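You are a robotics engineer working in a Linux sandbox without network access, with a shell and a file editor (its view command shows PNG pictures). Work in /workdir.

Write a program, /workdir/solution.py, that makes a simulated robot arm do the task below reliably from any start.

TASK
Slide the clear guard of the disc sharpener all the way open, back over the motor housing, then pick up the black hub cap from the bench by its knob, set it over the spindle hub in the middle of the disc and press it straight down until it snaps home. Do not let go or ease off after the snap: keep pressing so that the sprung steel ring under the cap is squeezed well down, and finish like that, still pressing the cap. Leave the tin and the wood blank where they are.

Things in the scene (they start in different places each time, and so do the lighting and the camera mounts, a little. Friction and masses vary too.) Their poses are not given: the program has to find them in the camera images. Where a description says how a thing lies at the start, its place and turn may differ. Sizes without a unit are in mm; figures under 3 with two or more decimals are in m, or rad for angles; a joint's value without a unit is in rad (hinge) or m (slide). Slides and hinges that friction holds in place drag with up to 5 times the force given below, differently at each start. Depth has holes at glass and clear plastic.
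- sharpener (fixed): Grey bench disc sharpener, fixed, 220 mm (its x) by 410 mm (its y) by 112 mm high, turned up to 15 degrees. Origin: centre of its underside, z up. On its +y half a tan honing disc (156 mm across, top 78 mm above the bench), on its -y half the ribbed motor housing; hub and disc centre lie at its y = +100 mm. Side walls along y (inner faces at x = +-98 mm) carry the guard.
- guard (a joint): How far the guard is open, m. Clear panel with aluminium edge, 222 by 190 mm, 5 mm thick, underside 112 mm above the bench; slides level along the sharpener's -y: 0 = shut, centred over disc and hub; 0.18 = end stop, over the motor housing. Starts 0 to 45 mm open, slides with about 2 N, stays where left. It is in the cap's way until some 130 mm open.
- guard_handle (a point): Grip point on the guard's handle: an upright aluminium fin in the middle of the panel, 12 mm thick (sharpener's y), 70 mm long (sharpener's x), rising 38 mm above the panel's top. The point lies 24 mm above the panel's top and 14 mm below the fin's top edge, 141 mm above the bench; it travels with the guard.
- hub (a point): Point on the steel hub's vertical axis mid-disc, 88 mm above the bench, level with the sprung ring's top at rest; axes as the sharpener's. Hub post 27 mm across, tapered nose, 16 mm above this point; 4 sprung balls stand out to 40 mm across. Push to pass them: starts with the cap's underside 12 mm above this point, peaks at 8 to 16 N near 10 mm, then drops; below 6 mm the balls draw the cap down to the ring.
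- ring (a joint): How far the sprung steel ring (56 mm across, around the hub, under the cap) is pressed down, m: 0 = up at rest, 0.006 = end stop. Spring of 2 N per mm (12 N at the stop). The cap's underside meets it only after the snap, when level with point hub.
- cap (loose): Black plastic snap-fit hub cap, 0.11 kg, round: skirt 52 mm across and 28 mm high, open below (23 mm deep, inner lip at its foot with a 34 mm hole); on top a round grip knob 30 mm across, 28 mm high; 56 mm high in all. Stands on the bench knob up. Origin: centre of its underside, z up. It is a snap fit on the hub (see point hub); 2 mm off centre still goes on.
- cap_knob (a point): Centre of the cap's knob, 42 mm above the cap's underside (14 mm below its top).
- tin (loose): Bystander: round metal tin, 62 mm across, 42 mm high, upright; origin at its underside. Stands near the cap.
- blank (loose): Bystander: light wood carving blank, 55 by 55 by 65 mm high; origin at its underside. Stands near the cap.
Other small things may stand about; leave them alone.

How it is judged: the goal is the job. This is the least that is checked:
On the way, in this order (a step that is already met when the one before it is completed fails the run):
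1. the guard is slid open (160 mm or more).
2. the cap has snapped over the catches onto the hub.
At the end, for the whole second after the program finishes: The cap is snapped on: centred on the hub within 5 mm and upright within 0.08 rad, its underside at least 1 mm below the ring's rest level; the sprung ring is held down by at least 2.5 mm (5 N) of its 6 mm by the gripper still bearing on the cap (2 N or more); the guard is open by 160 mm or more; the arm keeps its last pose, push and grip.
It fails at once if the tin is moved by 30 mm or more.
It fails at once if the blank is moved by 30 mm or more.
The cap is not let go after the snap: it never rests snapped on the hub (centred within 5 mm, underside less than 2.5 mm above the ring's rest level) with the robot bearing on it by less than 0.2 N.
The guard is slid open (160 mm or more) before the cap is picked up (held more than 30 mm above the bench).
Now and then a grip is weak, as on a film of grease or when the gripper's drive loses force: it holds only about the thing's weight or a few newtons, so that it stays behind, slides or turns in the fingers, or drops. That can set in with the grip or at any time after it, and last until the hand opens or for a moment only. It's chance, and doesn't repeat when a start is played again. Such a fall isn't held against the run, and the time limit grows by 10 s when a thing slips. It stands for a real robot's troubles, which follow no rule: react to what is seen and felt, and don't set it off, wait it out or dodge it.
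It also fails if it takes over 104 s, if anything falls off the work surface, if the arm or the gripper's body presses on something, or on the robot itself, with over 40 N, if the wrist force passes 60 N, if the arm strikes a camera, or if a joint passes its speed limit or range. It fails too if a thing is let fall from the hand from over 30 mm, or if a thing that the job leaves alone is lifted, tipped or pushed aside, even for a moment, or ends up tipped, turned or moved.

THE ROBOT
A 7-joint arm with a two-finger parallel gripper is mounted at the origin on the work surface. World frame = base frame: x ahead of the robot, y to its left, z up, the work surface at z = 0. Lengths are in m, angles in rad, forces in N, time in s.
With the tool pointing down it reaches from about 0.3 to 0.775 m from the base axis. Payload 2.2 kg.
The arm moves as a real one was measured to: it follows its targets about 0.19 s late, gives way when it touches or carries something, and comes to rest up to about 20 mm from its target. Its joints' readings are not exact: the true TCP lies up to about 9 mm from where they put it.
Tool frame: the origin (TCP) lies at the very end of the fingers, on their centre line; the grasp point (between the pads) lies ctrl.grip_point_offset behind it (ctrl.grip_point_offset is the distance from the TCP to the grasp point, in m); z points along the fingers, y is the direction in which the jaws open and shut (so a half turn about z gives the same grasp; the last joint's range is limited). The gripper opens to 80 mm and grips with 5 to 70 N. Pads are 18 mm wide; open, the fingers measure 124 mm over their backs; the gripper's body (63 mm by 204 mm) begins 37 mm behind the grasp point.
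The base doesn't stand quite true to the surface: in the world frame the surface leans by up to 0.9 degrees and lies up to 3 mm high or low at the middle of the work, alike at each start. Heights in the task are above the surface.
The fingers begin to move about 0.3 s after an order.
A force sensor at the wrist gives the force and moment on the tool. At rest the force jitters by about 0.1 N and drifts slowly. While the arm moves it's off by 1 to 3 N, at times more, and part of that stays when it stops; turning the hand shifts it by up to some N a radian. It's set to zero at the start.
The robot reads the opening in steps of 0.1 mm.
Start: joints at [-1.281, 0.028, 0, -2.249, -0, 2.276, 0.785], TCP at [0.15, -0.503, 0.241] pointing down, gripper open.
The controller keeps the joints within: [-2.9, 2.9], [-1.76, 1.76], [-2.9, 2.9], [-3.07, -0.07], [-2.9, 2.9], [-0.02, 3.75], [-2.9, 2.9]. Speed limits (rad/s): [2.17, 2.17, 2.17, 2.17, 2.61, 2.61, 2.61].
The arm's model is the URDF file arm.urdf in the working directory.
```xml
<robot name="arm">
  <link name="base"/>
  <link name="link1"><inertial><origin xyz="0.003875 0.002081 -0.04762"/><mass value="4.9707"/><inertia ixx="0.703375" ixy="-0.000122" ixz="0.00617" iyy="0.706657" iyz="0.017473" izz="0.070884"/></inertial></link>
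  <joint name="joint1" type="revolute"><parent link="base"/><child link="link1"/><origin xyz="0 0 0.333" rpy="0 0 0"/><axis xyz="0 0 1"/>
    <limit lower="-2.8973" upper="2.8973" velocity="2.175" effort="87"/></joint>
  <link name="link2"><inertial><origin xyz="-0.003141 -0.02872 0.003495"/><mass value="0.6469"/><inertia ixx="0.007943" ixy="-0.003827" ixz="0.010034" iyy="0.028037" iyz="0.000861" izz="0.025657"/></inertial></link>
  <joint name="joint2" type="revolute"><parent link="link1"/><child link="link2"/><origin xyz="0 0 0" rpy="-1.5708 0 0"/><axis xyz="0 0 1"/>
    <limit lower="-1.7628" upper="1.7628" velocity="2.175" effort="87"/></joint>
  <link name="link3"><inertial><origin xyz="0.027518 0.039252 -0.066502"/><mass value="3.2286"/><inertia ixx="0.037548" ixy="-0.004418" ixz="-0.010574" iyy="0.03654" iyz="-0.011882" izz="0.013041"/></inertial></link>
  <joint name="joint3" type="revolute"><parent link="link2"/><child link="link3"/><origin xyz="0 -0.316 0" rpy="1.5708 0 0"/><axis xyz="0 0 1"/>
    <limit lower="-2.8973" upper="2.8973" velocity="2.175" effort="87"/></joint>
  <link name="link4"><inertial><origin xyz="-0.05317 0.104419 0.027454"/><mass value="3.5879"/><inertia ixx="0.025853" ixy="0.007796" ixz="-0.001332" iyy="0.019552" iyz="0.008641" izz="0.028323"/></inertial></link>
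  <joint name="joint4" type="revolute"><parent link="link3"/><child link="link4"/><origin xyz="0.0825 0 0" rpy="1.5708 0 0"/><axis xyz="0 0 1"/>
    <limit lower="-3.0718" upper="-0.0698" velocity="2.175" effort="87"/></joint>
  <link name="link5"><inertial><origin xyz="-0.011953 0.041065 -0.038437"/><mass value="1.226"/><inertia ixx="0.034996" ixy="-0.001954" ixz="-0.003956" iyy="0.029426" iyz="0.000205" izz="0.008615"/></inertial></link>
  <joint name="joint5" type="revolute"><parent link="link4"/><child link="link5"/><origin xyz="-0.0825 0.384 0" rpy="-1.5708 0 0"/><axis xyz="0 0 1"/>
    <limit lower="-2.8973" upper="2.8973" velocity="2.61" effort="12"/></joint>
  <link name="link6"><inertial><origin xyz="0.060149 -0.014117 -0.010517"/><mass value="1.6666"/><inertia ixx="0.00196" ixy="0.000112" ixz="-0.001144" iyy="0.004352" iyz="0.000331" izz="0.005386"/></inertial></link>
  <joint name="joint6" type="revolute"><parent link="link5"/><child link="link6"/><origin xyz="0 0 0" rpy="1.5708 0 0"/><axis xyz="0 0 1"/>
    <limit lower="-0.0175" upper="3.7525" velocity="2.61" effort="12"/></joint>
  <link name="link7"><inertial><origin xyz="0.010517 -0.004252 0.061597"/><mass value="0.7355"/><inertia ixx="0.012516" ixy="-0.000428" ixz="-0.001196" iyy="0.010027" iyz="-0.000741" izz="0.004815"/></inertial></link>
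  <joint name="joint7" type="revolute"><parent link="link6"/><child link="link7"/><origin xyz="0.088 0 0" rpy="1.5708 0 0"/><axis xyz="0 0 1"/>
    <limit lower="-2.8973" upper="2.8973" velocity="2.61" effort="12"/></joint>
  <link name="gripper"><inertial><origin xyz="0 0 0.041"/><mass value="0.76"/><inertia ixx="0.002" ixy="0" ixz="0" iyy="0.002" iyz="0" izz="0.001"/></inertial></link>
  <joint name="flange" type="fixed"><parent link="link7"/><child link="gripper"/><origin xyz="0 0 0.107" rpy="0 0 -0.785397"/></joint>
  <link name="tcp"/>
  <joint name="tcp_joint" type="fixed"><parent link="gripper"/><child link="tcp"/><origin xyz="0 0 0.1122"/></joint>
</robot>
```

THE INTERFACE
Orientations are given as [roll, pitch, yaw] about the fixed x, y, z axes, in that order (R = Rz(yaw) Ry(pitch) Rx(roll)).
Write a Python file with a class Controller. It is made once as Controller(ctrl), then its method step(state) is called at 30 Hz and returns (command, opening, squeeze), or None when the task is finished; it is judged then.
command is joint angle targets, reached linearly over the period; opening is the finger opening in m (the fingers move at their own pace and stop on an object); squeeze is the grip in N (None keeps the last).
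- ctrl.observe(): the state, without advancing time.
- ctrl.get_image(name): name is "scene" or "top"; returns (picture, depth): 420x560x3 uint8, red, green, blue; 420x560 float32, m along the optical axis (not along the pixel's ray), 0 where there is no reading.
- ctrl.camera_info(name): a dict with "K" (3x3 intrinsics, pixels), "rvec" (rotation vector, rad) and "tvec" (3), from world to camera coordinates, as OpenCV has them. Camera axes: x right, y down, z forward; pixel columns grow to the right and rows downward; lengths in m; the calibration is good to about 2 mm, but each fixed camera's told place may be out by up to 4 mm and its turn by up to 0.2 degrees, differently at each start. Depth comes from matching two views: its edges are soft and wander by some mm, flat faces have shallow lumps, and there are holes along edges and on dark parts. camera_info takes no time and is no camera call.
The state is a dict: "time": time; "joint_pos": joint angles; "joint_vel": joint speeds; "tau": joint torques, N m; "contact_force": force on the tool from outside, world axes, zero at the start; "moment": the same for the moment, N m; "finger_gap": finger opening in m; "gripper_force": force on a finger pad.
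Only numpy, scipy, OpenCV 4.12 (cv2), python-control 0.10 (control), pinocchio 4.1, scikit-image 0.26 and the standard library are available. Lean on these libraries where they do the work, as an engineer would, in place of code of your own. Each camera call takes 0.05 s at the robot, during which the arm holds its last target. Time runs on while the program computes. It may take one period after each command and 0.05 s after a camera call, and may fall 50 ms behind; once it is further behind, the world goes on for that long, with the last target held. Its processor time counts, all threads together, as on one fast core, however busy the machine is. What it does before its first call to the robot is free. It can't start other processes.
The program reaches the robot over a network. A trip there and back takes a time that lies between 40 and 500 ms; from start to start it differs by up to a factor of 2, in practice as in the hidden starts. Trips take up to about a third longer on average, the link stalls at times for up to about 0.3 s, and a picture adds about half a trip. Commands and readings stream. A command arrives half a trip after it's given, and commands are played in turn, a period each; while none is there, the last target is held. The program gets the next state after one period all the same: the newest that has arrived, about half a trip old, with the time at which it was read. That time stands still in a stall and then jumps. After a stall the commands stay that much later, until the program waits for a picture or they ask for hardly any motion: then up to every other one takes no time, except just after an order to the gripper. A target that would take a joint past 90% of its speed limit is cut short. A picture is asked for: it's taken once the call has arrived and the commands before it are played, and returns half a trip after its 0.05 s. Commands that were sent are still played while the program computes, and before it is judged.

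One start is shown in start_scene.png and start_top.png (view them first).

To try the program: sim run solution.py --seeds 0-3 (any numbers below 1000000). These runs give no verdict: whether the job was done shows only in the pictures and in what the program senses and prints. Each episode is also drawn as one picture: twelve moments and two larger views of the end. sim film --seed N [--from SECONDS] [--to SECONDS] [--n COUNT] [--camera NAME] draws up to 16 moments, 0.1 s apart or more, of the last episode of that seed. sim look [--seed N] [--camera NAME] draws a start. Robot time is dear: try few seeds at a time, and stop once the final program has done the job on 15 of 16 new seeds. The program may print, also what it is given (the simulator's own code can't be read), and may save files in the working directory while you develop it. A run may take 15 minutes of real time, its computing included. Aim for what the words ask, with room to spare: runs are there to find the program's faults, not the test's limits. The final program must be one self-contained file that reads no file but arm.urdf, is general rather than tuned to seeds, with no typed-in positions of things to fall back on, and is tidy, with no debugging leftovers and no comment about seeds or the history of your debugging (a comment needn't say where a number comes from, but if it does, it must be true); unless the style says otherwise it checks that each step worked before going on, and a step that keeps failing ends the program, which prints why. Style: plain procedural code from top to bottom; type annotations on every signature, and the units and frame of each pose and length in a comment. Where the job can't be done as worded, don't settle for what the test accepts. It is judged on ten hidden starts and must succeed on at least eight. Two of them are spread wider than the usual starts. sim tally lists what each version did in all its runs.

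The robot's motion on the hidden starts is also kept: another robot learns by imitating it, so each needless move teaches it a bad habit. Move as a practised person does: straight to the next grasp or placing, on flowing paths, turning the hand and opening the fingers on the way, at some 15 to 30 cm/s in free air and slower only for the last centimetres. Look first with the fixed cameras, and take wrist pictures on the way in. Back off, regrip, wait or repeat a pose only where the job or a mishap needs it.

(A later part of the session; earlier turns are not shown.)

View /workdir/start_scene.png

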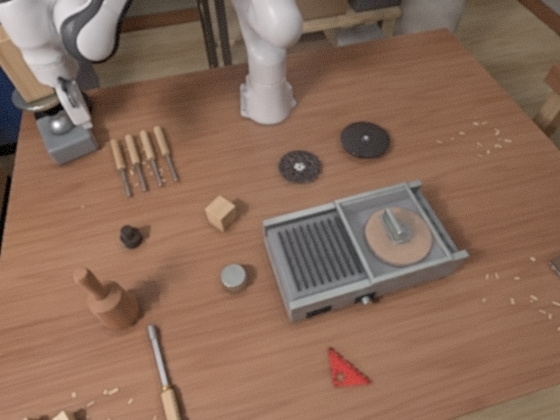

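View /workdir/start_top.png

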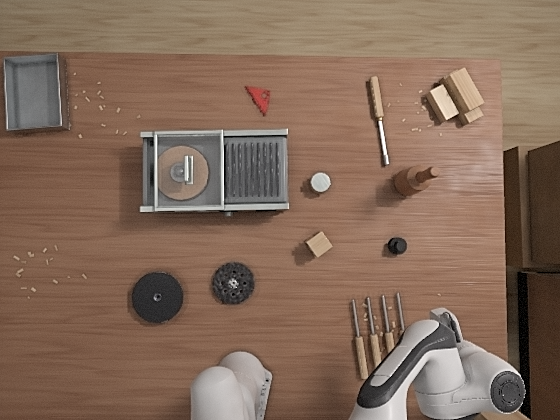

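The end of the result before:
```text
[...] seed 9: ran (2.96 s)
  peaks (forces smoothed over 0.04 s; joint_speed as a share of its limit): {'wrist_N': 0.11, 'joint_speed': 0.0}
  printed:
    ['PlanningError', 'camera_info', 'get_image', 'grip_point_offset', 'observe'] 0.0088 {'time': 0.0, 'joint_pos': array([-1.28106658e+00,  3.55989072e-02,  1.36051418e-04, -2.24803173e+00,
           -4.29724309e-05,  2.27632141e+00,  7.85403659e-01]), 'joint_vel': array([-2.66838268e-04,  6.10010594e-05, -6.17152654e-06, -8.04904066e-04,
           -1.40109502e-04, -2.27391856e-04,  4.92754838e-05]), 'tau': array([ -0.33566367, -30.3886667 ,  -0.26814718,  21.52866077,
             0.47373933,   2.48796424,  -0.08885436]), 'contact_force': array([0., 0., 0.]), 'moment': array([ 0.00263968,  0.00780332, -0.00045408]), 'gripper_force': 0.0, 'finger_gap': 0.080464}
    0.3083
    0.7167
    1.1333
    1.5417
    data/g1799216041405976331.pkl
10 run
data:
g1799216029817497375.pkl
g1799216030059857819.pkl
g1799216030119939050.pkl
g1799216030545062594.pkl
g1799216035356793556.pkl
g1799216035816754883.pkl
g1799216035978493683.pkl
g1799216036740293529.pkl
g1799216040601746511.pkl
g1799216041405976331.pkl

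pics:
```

```bash
cd /workdir/data; i=0; for f in 30119939050 30059857819 29817497375 30545062594 36740293529 35356793556 35978493683 35816754883 40601746511 41405976331; do mv g17992160$f.pkl s$i.pkl; i=$((i+1)); done; cd ..
cat > v.py <<'E'
import pickle,numpy as np,cv2
np.set_printoptions(precision=4,suppress=True)
D=[pickle.load(open(f'data/s{i}.pkl','rb')) for i in range(10)]
for n in ('top','scene'):
    im=[d[n][0][0] for d in D[:9]]
    cv2.imwrite(f'pics/all_{n}.png',np.vstack([np.hstack(im[i:i+3]) for i in (0,3,6)])[...,::-1])
    for d in D[:4]:
        c=d[n][1];R=cv2.Rodrigues(np.array(c['rvec']))[0];print(n,np.array(c['K']).ravel(),-R.T@np.array(c['tvec']),R[2], c.keys())
E
python3 v.py
```

View /workdir/pics/all_top.png

View /workdir/pics/all_scene.png

```text
top [409.3233   0.     282.3006   0.     409.3233 209.2748   0.       0.
   1.    ] [ 0.3932 -0.1209  1.2437] [ 0.0817  0.0044 -0.9966] dict_keys(['K', 'rvec', 'tvec'])
top [409.3233   0.     282.3006   0.     409.3233 209.2748   0.       0.
   1.    ] [ 0.378  -0.1112  1.2663] [ 0.0913  0.0065 -0.9958] dict_keys(['K', 'rvec', 'tvec'])
top [409.3233   0.     282.3006   0.     409.3233 209.2748   0.       0.
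   1.    ] [ 0.3876 -0.0933  1.2695] [ 0.0861 -0.018  -0.9961] dict_keys(['K', 'rvec', 'tvec'])
top [409.3233   0.     282.3006   0.     409.3233 209.2748   0.       0.
   1.    ] [ 0.4009 -0.1103  1.2709] [ 0.0567  0.0183 -0.9982] dict_keys(['K', 'rvec', 'tvec'])
scene [386.7016   0.     277.8041   0.     386.7016 207.788    0.       0.
   1.    ] [ 0.9508 -0.2171  0.9163] [-0.5002  0.1218 -0.8573] dict_keys(['K', 'rvec', 'tvec'])
scene [386.7016   0.     277.8041   0.     386.7016 207.788    0.       0.
   1.    ] [ 0.953  -0.2388  0.8797] [-0.515   0.159  -0.8423] dict_keys(['K', 'rvec', 'tvec'])
scene [386.7016   0.     277.8041   0.     386.7016 207.788    0.       0.
   1.    ] [ 0.9708 -0.2124  0.9042] [-0.5093  0.1022 -0.8545] dict_keys(['K', 'rvec', 'tvec'])
scene [386.7016   0.     277.8041   0.     386.7016 207.788    0.       0.
   1.    ] [ 0.9694 -0.2283  0.9052] [-0.5076  0.1201 -0.8532] dict_keys(['K', 'rvec', 'tvec'])
```

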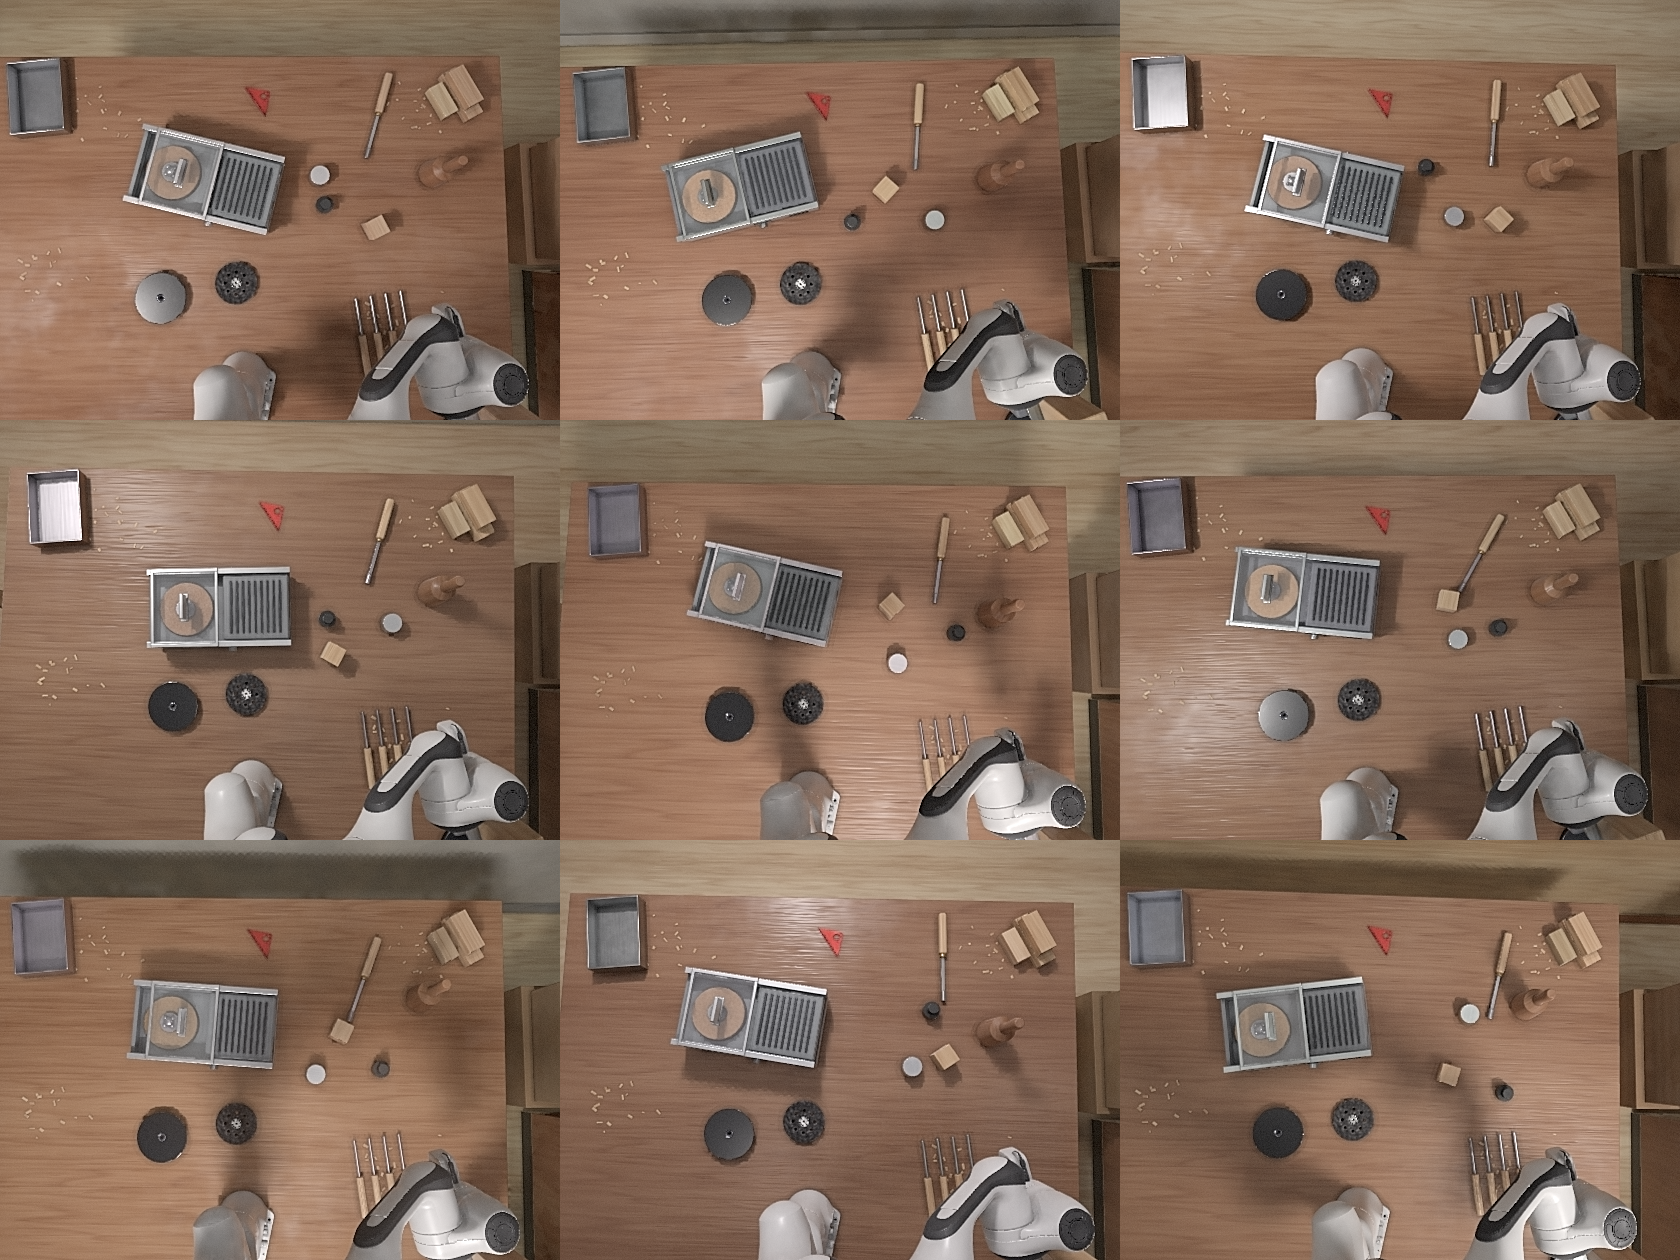

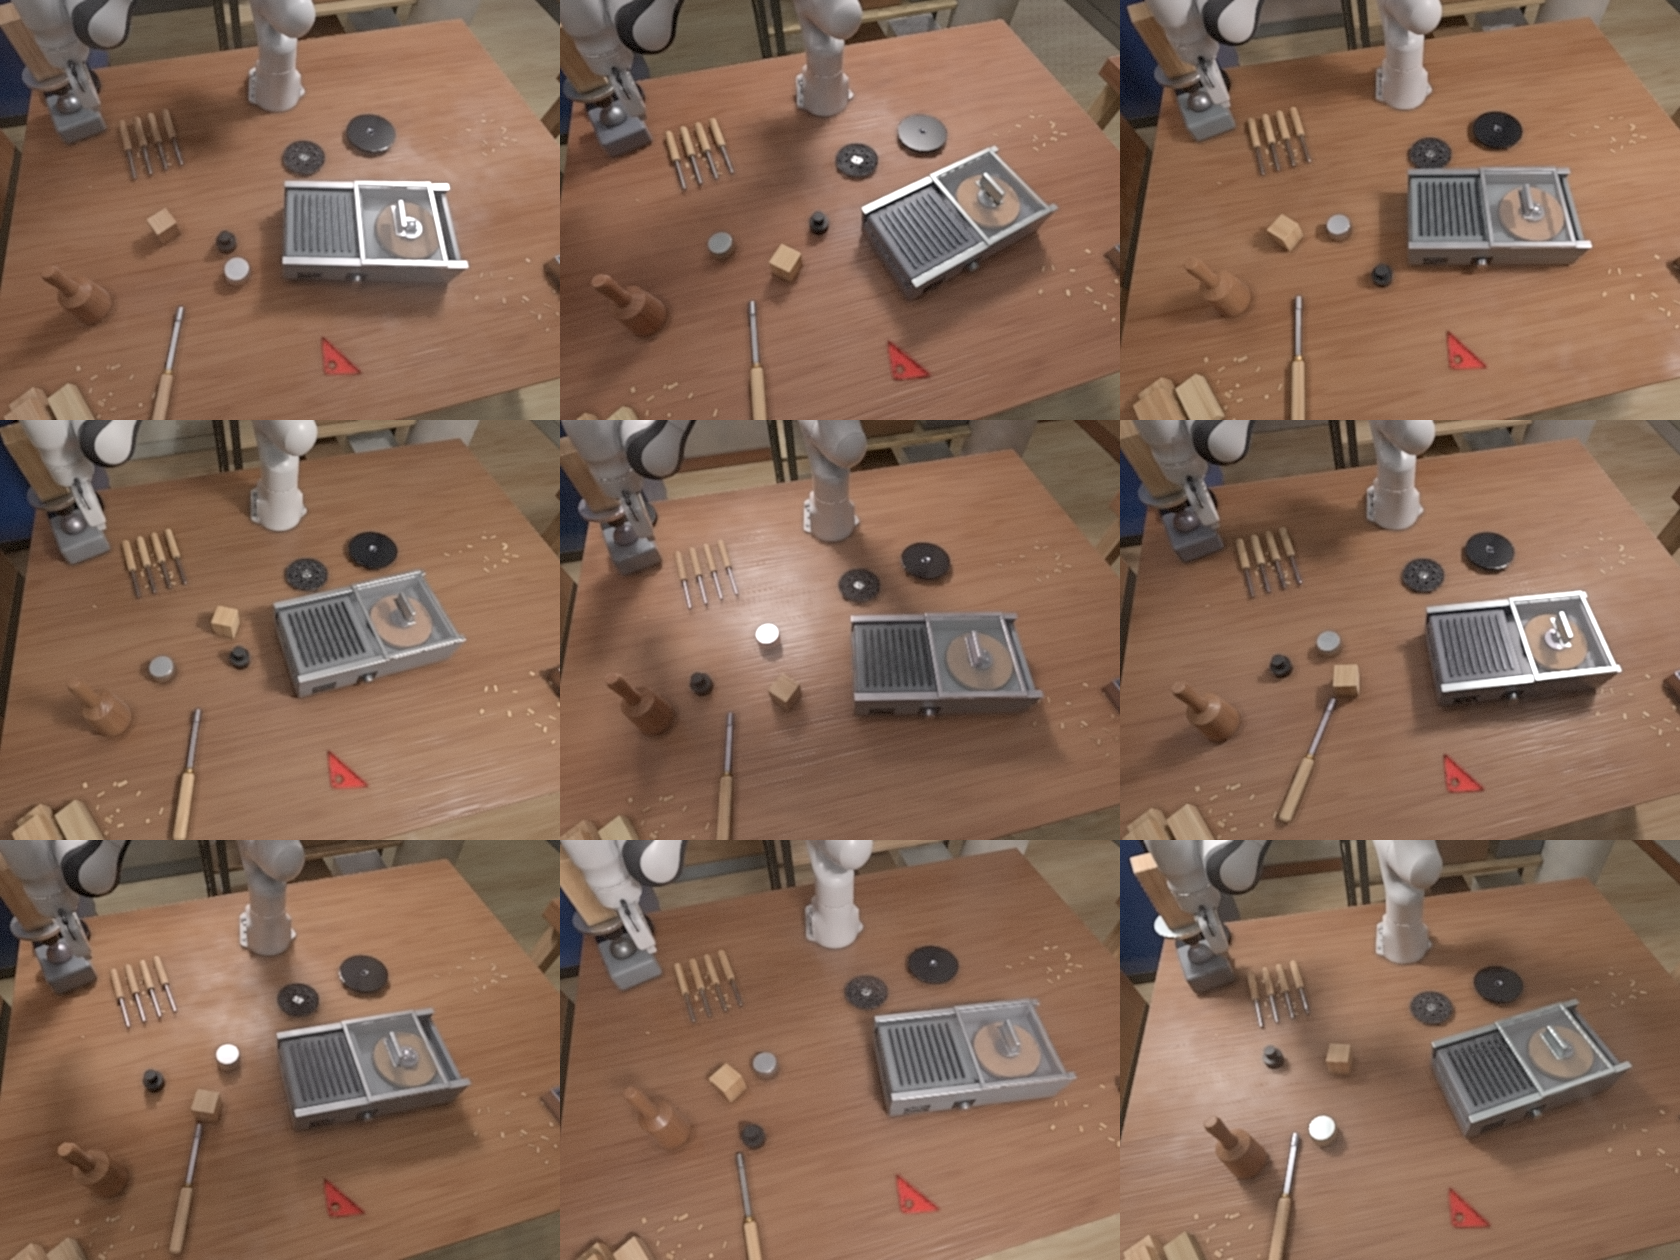

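```bash
cd /workdir; cat > v.py <<'E'
import pickle,numpy as np,cv2
np.set_printoptions(precision=4,suppress=True,linewidth=200)
D=[pickle.load(open(f'data/s{i}.pkl','rb')) for i in range(10)]
def cloud(v):
    (im,dp),c=v;K=np.array(c['K']);R=cv2.Rodrigues(np.array(c['rvec']))[0];t=np.array(c['tvec'])
    vv,uu=np.mgrid[:420,:560];P=np.stack([(uu-K[0,2])/K[0,0]*dp,(vv-K[1,2])/K[1,1]*dp,dp],-1)
    W=(P-t)@R;W[dp==0]=np.nan;return W
if __name__=='__main__':
  for n,box in (('top',(110,260,110,480)),('scene',(150,320,30,500))):
    rows=[]
    for i in (0,1):
        W=cloud(D[i][n]);z=W[...,2]
        c=cv2.applyColorMap(np.clip((np.nan_to_num(z)+.01)/.18*255,0,255).astype('u1'),cv2.COLORMAP_TURBO);c[np.isnan(z)]=0
        a,b,e,f=box
        for x in (D[i][n][0][0][...,::-1],c): rows.append(cv2.resize(x[a:b,e:f],None,fx=3.5,fy=3.5,interpolation=cv2.INTER_NEAREST))
    cv2.imwrite(f'pics/z_{n}.png',np.vstack(rows))
E
python3 v.py
```

View /workdir/pics/z_top.png

View /workdir/pics/z_scene.png

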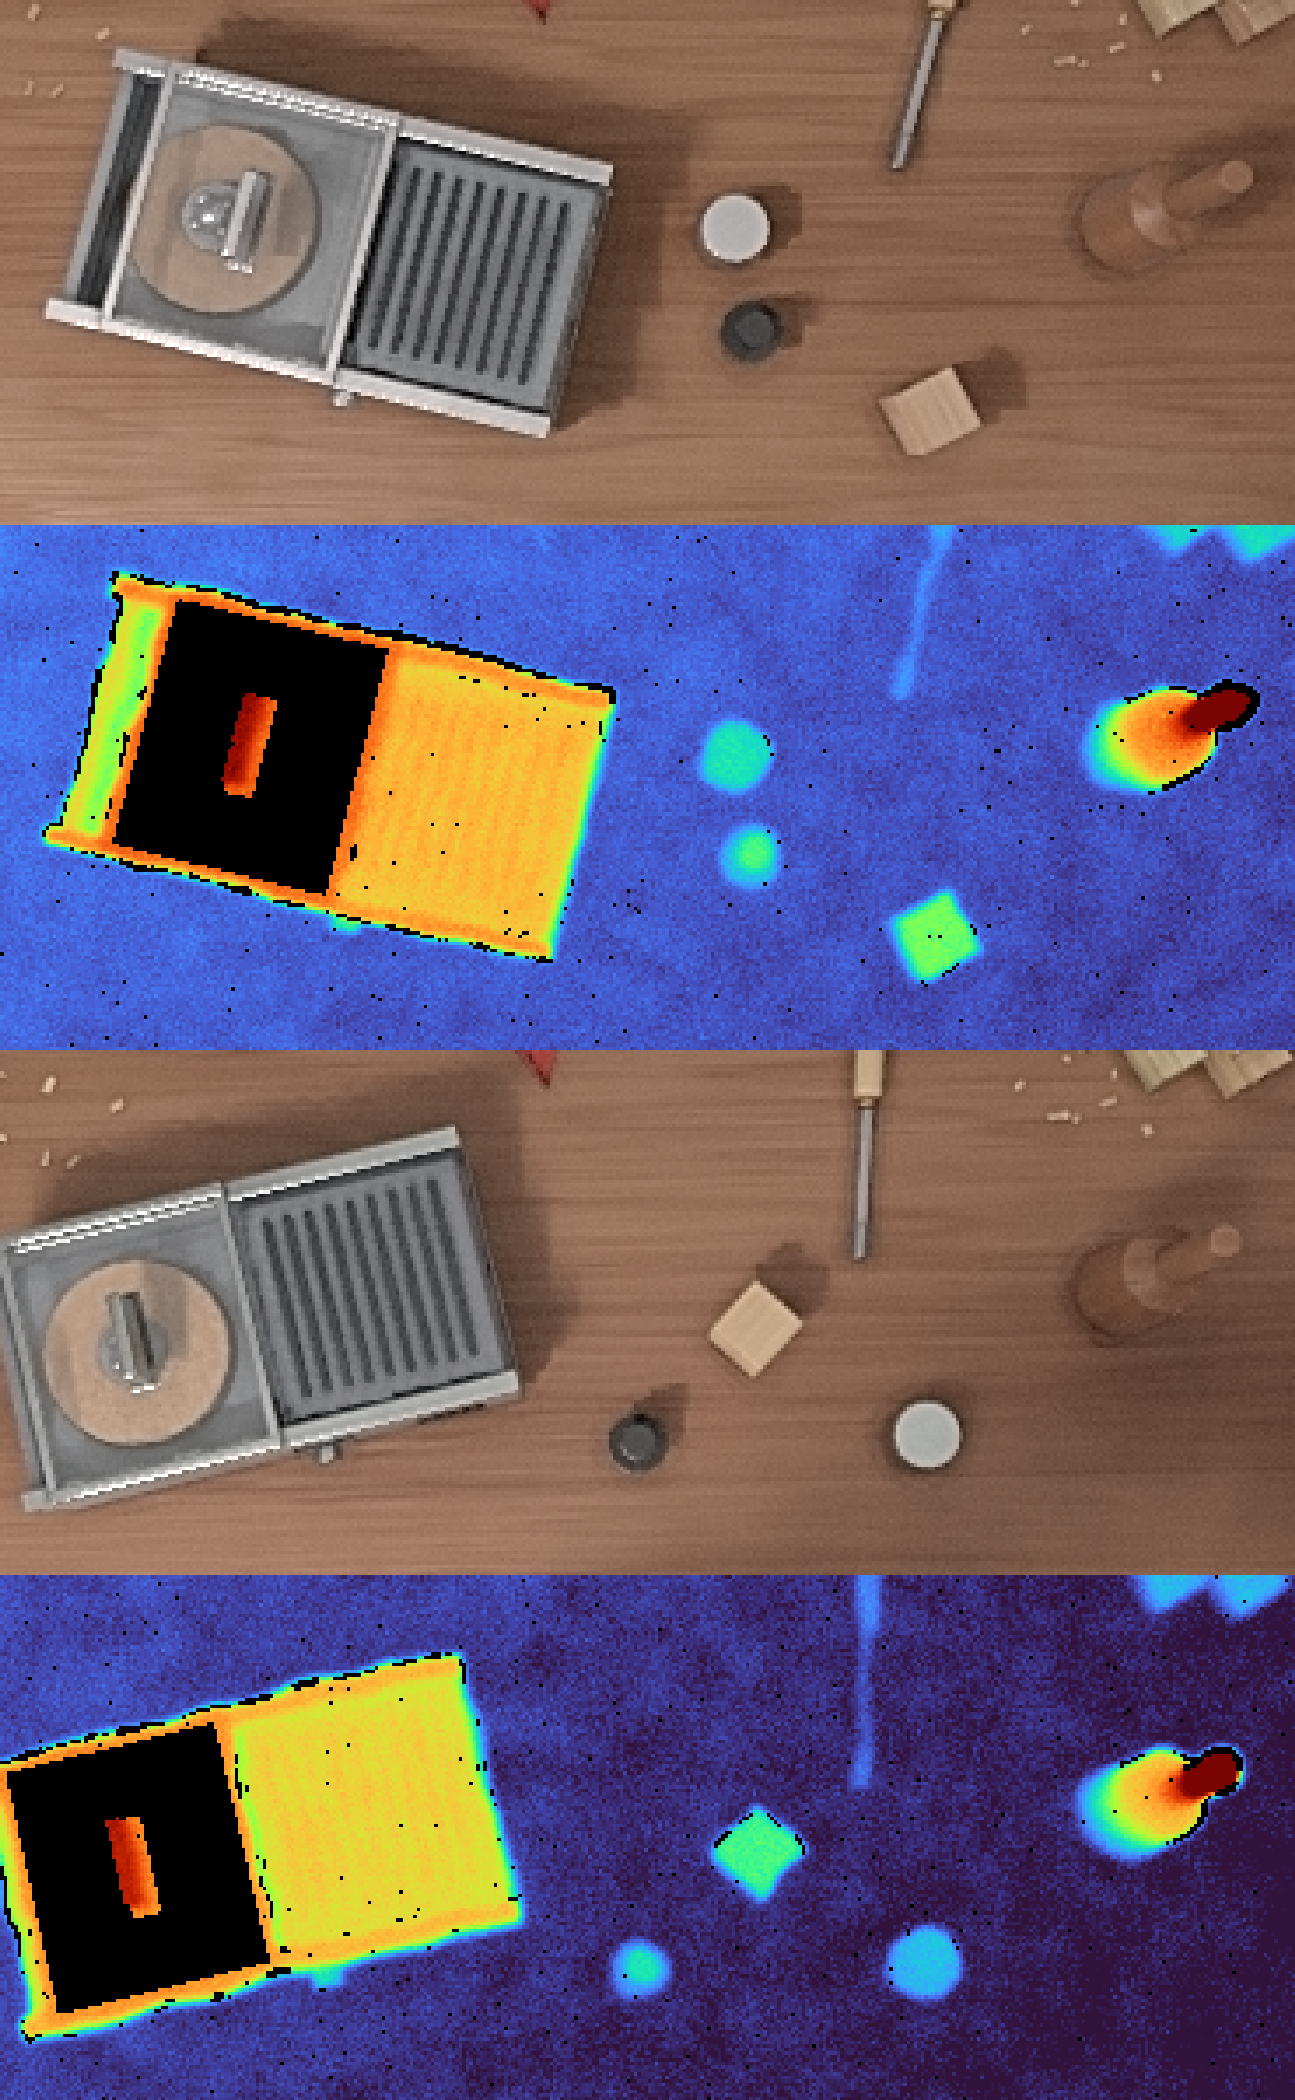

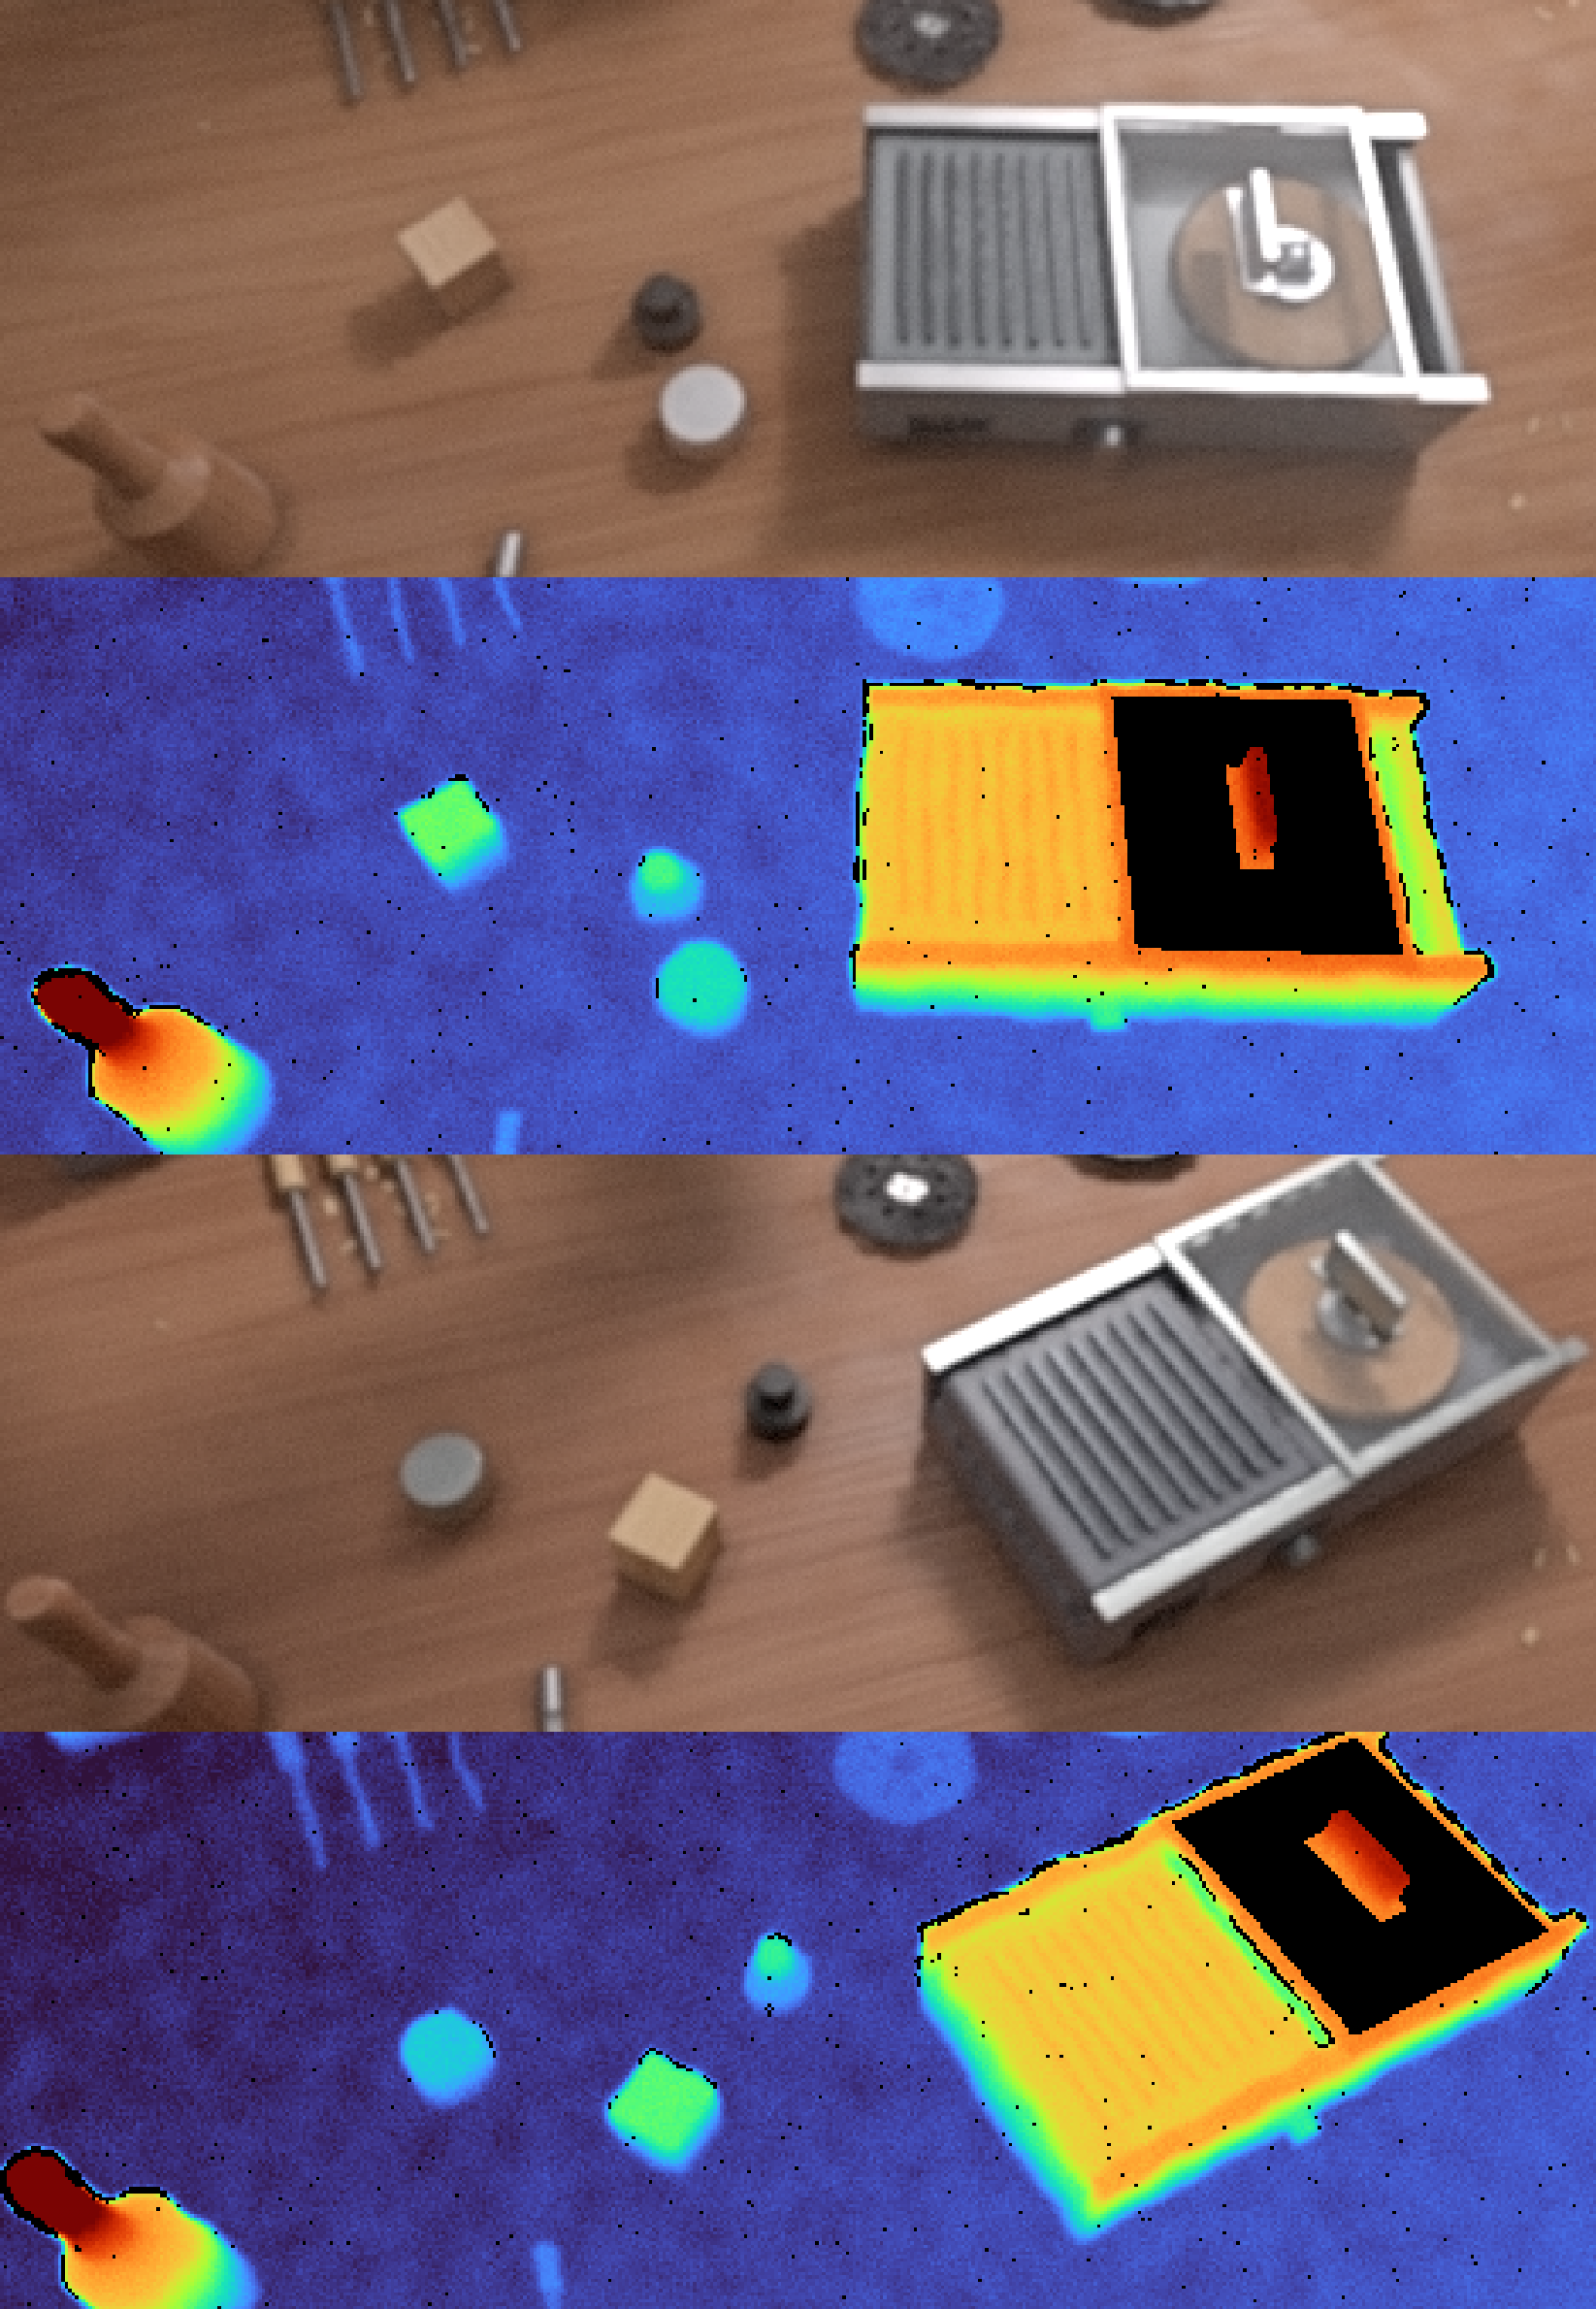

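```bash
cd /workdir; cat > per.py <<'E'
from typing import NamedTuple
import cv2, numpy as np
from scipy import ndimage, optimize
class View(NamedTuple):
    rgb: np.ndarray
    depth: np.ndarray
    K: np.ndarray
    R: np.ndarray
    eye: np.ndarray
    points: np.ndarray
    bench: np.ndarray
    height: np.ndarray
def make_view(v):
    (rgb,depth),info=v
    K=np.array(info['K'],float);R=cv2.Rodrigues(np.array(info['rvec'],float))[0];eye=-R.T@np.ravel(info['tvec'])
    rows,cols=np.indices(depth.shape)
    d=np.where(depth>0,depth,np.nan)
    pts=np.dstack([(cols-K[0,2])/K[0,0]*d,(rows-K[1,2])/K[1,1]*d,d])@R+eye
    p=pts[::3,::3].reshape(-1,3)
    p=p[(p[:,0]>.25)&(np.hypot(p[:,0],p[:,1])<.8)&(abs(p[:,2])<.03)]
    A=np.c_[p[:,:2],np.ones(len(p))];keep=np.ones(len(p),bool)
    for tol in (.008,.005,.004,.004):
        b=np.linalg.lstsq(A[keep],p[keep,2],rcond=None)[0];keep=abs(A@b-p[:,2])<tol
    return View(rgb.astype('f4'),depth,K,R,eye,pts,b,pts[...,2]-pts[...,:2]@b[:2]-b[2])
def above(v,xy,h):
    xy=np.asarray(xy);return np.concatenate([xy,(xy@v.bench[:2]+v.bench[2]+h)[...,None]],-1)
def project(v,P):
    c=(P-v.eye)@v.R.T@v.K.T;return c[...,:2]/c[...,2:]
def lift(v,px,h):
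    ray=np.c_[px,np.ones(len(px))]@np.linalg.inv(v.K).T@v.R
    n=np.r_[-v.bench[:2],1];s=(v.bench[2]+h-v.eye@n)/(ray@n)
    return v.eye+ray*s[:,None]
def sample(img,px):
    px=px.astype('f4');return cv2.remap(img,px[...,0],px[...,1],cv2.INTER_LINEAR)
def find_guard(v):
    holes=cv2.morphologyEx((v.depth==0).astype('u1'),cv2.MORPH_OPEN,np.ones((4,4),'u1'))
    holes=ndimage.binary_opening(v.depth==0,np.ones((5,5))).astype('u1')
    out=[]
    for c in cv2.findContours(holes,cv2.RETR_EXTERNAL,cv2.CHAIN_APPROX_NONE)[0]:
        if len(c)<100: continue
        e=lift(v,c[:,0].astype(float),.117)[:,:2]
        (cx,cy),size,a=cv2.minAreaRect(e.astype('f4'))
        yaw=(np.radians(a)+np.pi/4)%(np.pi/2)-np.pi/4
        def res(p):
            c,s=np.cos(p[2]),np.sin(p[2]);l=(e-p[:2])@np.array([[c,-s],[s,c]])
            return (abs(l)-p[3:]).max(1)
        f=optimize.least_squares(res,[cx,cy,yaw,.1,.085],loss='cauchy',f_scale=.0015)
        out.append(f.x)
    return out
def find_disc(v,guess):
    c=np.array(guess);warm=(v.rgb[...,0]-v.rgb[...,2])
    ang=np.linspace(0,2*np.pi,120,endpoint=False);u=np.c_[np.cos(ang),np.sin(ang)]
    for span in (.035,.012):
        r=np.arange(.078-span,.078+span,.0005)
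        prof=sample(warm,project(v,above(v,c+u[:,None]*r[None,:,None],.078)))
        g=-ndimage.gaussian_filter1d(prof,4,axis=1,order=1,mode='nearest');k=g.argmax(1);s=g.max(1);ok=s>.5*np.median(s)
        e=(c+u*r[k][:,None])[ok]
        f=optimize.least_squares(lambda p:np.linalg.norm(e-p[:2],axis=1)-p[2],[*c,.078],loss='cauchy',f_scale=.001)
        c=f.x[:2]
    return f.x,np.mean(abs(f.fun)<.0015)*ok.mean()
def blobs(v):
    P=v.points;m=(v.height>.015)&(np.hypot(P[...,0],P[...,1])<.85)&(P[...,0]>.15)
    lab,n=ndimage.label(m);out=[]
    for i,sl in enumerate(ndimage.find_objects(lab),1):
        k=lab[sl]==i
        if not 60<k.sum()<1500: continue
        h=v.height[sl][k];p=P[sl][k];top=np.percentile(h,95)
        out.append(np.r_[p[h>top-.012,:2].mean(0),top,np.ptp(p[:,:2],axis=0),np.median(v.rgb[sl][k],0),k.sum()])
    return out
if __name__=='__main__':
    from v import D
    for i,d in enumerate(D):
        print('--',i)
        for n in ('top','top2','scene','scene2'):
            v=make_view(d[n]);g=find_guard(v);a=g[0][2]
            print(n[:1],v.bench,v.bench@[.5,-.1,1],*g,*find_disc(v,g[0][:2]+.022*np.array([-np.sin(a),np.cos(a)])))
        for n in ('top','scene'):
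            for b in blobs(make_view(d[n])):
                if b[2]>.035 and (b[5]<100 or i<2): print('    ',n,b)
E
python3 per.py
```

```text
-- 0
t [0.0097 0.0086 0.0042] 0.008217665938621896 [ 0.5877  0.1624 -0.242   0.099   0.0849] [0.5968 0.1972 0.0769] 0.8166666666666667
t [0.0094 0.0089 0.0043] 0.008119469694427506 [ 0.5877  0.1624 -0.2419  0.0991  0.0849] [0.5968 0.1972 0.0768] 0.8166666666666667
s [0.0058 0.0095 0.0053] 0.007265067522100458 [ 0.5824  0.1617 -0.2445  0.099   0.0855] [0.5929 0.1959 0.0771] 0.6666666666666666
s [0.0052 0.0096 0.0056] 0.007253711546992219 [ 0.5824  0.1618 -0.2445  0.0989  0.0855] [0.593  0.1962 0.0771] 0.6416666666666667
     top [  0.5953  -0.5645   0.2181   0.0801   0.0859 126.      89.      68.     913.    ]
     top [  0.5882   0.1607   0.1555   0.0763   0.037  134.     126.5    124.5    278.    ]
     top [  0.5908  -0.227    0.0451   0.0608   0.0607 181.     176.     175.     328.    ]
     top [  0.5069  -0.2405   0.0559   0.054    0.0487  69.      62.      57.     238.    ]
     top [  0.4366  -0.3869   0.0676   0.0773   0.0784 181.     151.     127.     456.    ]
     scene [  0.5839   0.1593   0.1559   0.0831   0.0315 189.     182.     181.     389.    ]
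     scene [  0.4349  -0.3895   0.0661   0.0975   0.0775 179.     147.     122.     662.    ]
     scene [  0.5039  -0.2423   0.0563   0.0585   0.0524  76.      63.      57.     337.    ]
     scene [  0.5899  -0.228    0.0446   0.0719   0.0656 182.     177.     178.     576.    ]
-- 1
t [ 0.0083  0.0111 -0.0064] -0.003390495093726445 [0.5377 0.2744 0.2243 0.0997 0.0856] [0.5351 0.2878 0.0775] 1.0
t [ 0.0076  0.0111 -0.006 ] -0.0033621718096837473 [0.5377 0.2744 0.2245 0.0997 0.0856] [0.5352 0.2878 0.0775] 1.0
s [ 0.0098  0.0094 -0.0029] 0.0010767927767850456 [0.5411 0.2668 0.225  0.0992 0.0851] [0.54   0.2796 0.0774] 0.6916666666666668
s [ 0.0098  0.0094 -0.0028] 0.0011344938432146 [0.5411 0.2668 0.225  0.0992 0.0851] [0.5401 0.2796 0.0773] 0.6583333333333333
     top [  0.5785  -0.5609   0.218    0.0876   0.0889 111.      76.5     58.     944.    ]
     top [  0.5481  -0.2343   0.069    0.0832   0.0811 197.     168.     137.     428.    ]
     top [  0.5376   0.2722   0.1573   0.0795   0.0315 119.     110.     104.     275.    ]
     top [  0.4521  -0.3781   0.046    0.0615   0.0677 172.     173.     169.     359.    ]
     top [  0.453   -0.1343   0.0566   0.0491   0.0464  77.      68.      63.     207.    ]
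     scene [  0.544    0.2643   0.1549   0.0784   0.0398 116.     105.      98.     500.    ]
     scene [  0.4581  -0.1385   0.0578   0.0672   0.0508  82.      73.      69.     318.    ]
     scene [  0.4624  -0.3828   0.0442   0.0764   0.066  128.     125.     124.     557.    ]
     scene [  0.5565  -0.2412   0.0668   0.0854   0.0808 194.     161.     130.     789.    ]
-- 2
t [ 0.0116  0.0072 -0.0022] 0.0028961168490039403 [ 0.5591  0.1767 -0.2013  0.0995  0.0853] [0.5654 0.2029 0.0773] 0.8666666666666666
t [ 0.012   0.0074 -0.0024] 0.00283692643803766 [ 0.5591  0.1767 -0.2013  0.0995  0.0853] [0.5653 0.2029 0.0774] 0.8916666666666667
s [ 0.0093  0.011  -0.004 ] -0.00044773957687887665 [ 0.5527  0.1793 -0.2048  0.0997  0.0856] [0.5604 0.2054 0.0779] 0.8166666666666667
s [ 0.009   0.0107 -0.0039] -0.0004460231348021133 [ 0.5526  0.1793 -0.2055  0.0997  0.0856] [0.5605 0.2053 0.0778] 0.8666666666666667
     top [  0.6272  -0.1849   0.0569   0.0443   0.0497  57.      50.      48.     199.    ]
     scene [  0.6233  -0.1832   0.0559   0.0583   0.0507  63.5     56.      51.     390.    ]
-- 3
t [ 0.0097  0.0052 -0.0021] 0.0022290835765005445 [0.5221 0.191  0.0393 0.0996 0.0853] [0.5229 0.195  0.0772] 0.9333333333333333
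t [ 0.0089  0.0053 -0.0018] 0.002115619441251949 [0.5222 0.191  0.0394 0.0996 0.0853] [0.5229 0.1951 0.0771] 0.9916666666666667
s [ 0.0101  0.0057 -0.0041] 0.0004252287211619788 [0.5202 0.1935 0.0422 0.0991 0.0852] [0.523  0.197  0.0774] 0.675
s [ 0.0106  0.006  -0.0042] 0.00047318560879024054 [0.5203 0.1934 0.042  0.0991 0.0852] [0.5232 0.197  0.0774] 0.7166666666666667
     top [  0.5044  -0.2198   0.0578   0.0496   0.0523  64.      59.      55.5    224.    ]
     scene [  0.508   -0.2193   0.0579   0.0647   0.0526  74.      67.      62.     346.    ]
-- 4
t [ 0.0077  0.007  -0.0062] -0.0030555259208543553 [ 0.608   0.2007 -0.2115  0.0996  0.0855] [0.6141 0.2266 0.0772] 0.9416666666666667
t [ 0.0081  0.0066 -0.0062] -0.002849578704115714 [ 0.608   0.2006 -0.2113  0.0995  0.0855] [0.6142 0.2267 0.0772] 0.9083333333333333
s [0.0076 0.0084 0.0043] 0.007277625768863675 [ 0.6073  0.2005 -0.2108  0.0986  0.0851] [0.6145 0.2261 0.0772] 0.8333333333333333
s [0.0079 0.0084 0.0041] 0.007166441429353983 [ 0.6072  0.2006 -0.211   0.0986  0.0851] [0.6145 0.226  0.0772] 0.8416666666666666
     top [  0.4912  -0.4406   0.0572   0.0496   0.0492  54.      48.      45.     204.    ]
     scene [  0.4978  -0.4394   0.0561   0.0607   0.0509  62.      51.      46.     352.    ]
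-- 5
t [ 0.0091  0.0074 -0.0056] -0.001788792167366189 [ 0.5942  0.2638 -0.1099  0.0996  0.0856] [0.5948 0.2658 0.0774] 0.9166666666666666
t [ 0.0089  0.0074 -0.0055] -0.0018127751044518304 [ 0.5942  0.2638 -0.1098  0.0996  0.0856] [0.5948 0.2657 0.0774] 0.9833333333333333
s [0.0065 0.006  0.0032] 0.0058409011525035505 [ 0.5938  0.26   -0.1046  0.0986  0.0849] [0.5963 0.2609 0.0771] 0.6416666666666666
s [0.0067 0.006  0.0031] 0.005871142118180141 [ 0.5938  0.26   -0.1047  0.0986  0.0849] [0.5962 0.2609 0.0771] 0.6416666666666666
     top [  0.4832  -0.4054   0.0572   0.0523   0.0506  61.      56.5     52.5    222.    ]
     scene [  0.4879  -0.4033   0.0562   0.0673   0.0494  64.      56.      53.     377.    ]
-- 6
t [0.0106 0.004  0.0005] 0.005390802056324347 [ 0.5623  0.1632 -0.0603  0.0991  0.0851] [0.566  0.2066 0.0769] 0.6666666666666666
t [0.0102 0.0038 0.0007] 0.00542329475326671 [ 0.5624  0.1632 -0.0602  0.0992  0.0851] [0.5658 0.2069 0.0771] 0.6249999999999999
s [0.0104 0.0068 0.0003] 0.004855664879676048 [ 0.5667  0.1651 -0.0609  0.0989  0.0852] [0.5715 0.2072 0.077 ] 0.6666666666666666
s [0.0104 0.0068 0.0004] 0.0048970204652572635 [ 0.5667  0.1651 -0.061   0.0989  0.0852] [0.5719 0.2073 0.077 ] 0.6583333333333333
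     top [  0.4392  -0.4123   0.0565   0.0515   0.0517  93.      79.      71.     242.    ]
     scene [  0.4468  -0.4119   0.0547   0.0593   0.0524  75.      64.5     58.     340.    ]
-- 7
t [ 0.0113  0.0063 -0.0099] -0.004896612616174942 [ 0.5791  0.2625 -0.1332  0.0999  0.0857] [0.5818 0.2755 0.0776] 0.9583333333333334
t [ 0.0113  0.0062 -0.0099] -0.004830049583885794 [ 0.5791  0.2625 -0.1332  0.1     0.0857] [0.5816 0.2754 0.0776] 0.9583333333333334
s [0.0063 0.0075 0.0007] 0.003151200971404519 [ 0.5792  0.2628 -0.1398  0.0989  0.0853] [0.5833 0.2749 0.0774] 0.7083333333333333
s [0.0062 0.0074 0.0009] 0.0032287184848578945 [ 0.5792  0.2628 -0.1397  0.0989  0.0853] [0.5833 0.2748 0.0774] 0.7416666666666667
     top [  0.6152  -0.3539   0.0574   0.0527   0.0523  71.      63.      60.     236.    ]
     scene [  0.6167  -0.3524   0.057    0.0601   0.0491  73.      62.      58.     422.    ]
-- 8
t [ 0.0075  0.0073 -0.0061] -0.00308740281692134 [0.5378 0.2477 0.1419 0.1    0.0858] [0.5331 0.2858 0.0777] 0.7666666666666667
t [ 0.0087  0.0075 -0.0066] -0.003060457853564828 [0.5378 0.2477 0.1417 0.1    0.0858] [0.533  0.2856 0.0776] 0.7916666666666666
s [ 0.0111  0.0047 -0.005 ] 8.048724057177579e-05 [0.54   0.2465 0.1414 0.0991 0.0851] [0.5373 0.2825 0.0781] 0.7166666666666667
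s [ 0.0109  0.0045 -0.0049] 0.00012964593730350853 [0.54   0.2465 0.1417 0.0991 0.0851] [0.5372 0.2826 0.0783] 0.7416666666666667
     top [  0.3623  -0.4341   0.0562   0.0487   0.0518  86.      80.      75.     231.    ]
-- 9
t [ 0.0092  0.0066 -0.0065] -0.0025037269030795213 [0.585  0.1727 0.1353 0.0997 0.0857] [0.5813 0.2042 0.0775] 0.7916666666666666
t [ 0.0098  0.0071 -0.0068] -0.0025756691389656732 [0.585  0.1727 0.1353 0.0997 0.0857] [0.5812 0.2042 0.0774] 0.825
s [ 0.0102  0.01   -0.002 ] 0.002104826775432884 [0.5762 0.1731 0.1388 0.0994 0.0854] [0.5739 0.2035 0.0778] 0.7416666666666667
s [ 0.0104  0.0104 -0.0021] 0.0020447426908914465 [0.5762 0.1731 0.1387 0.0994 0.0853] [0.574  0.2037 0.0777] 0.7333333333333333
     top [  0.4494  -0.166    0.0567   0.0494   0.0618  66.      59.      55.     249.    ]
     scene [  0.4462  -0.1631   0.0555   0.064    0.0514  62.      54.5     50.     318.    ]
```

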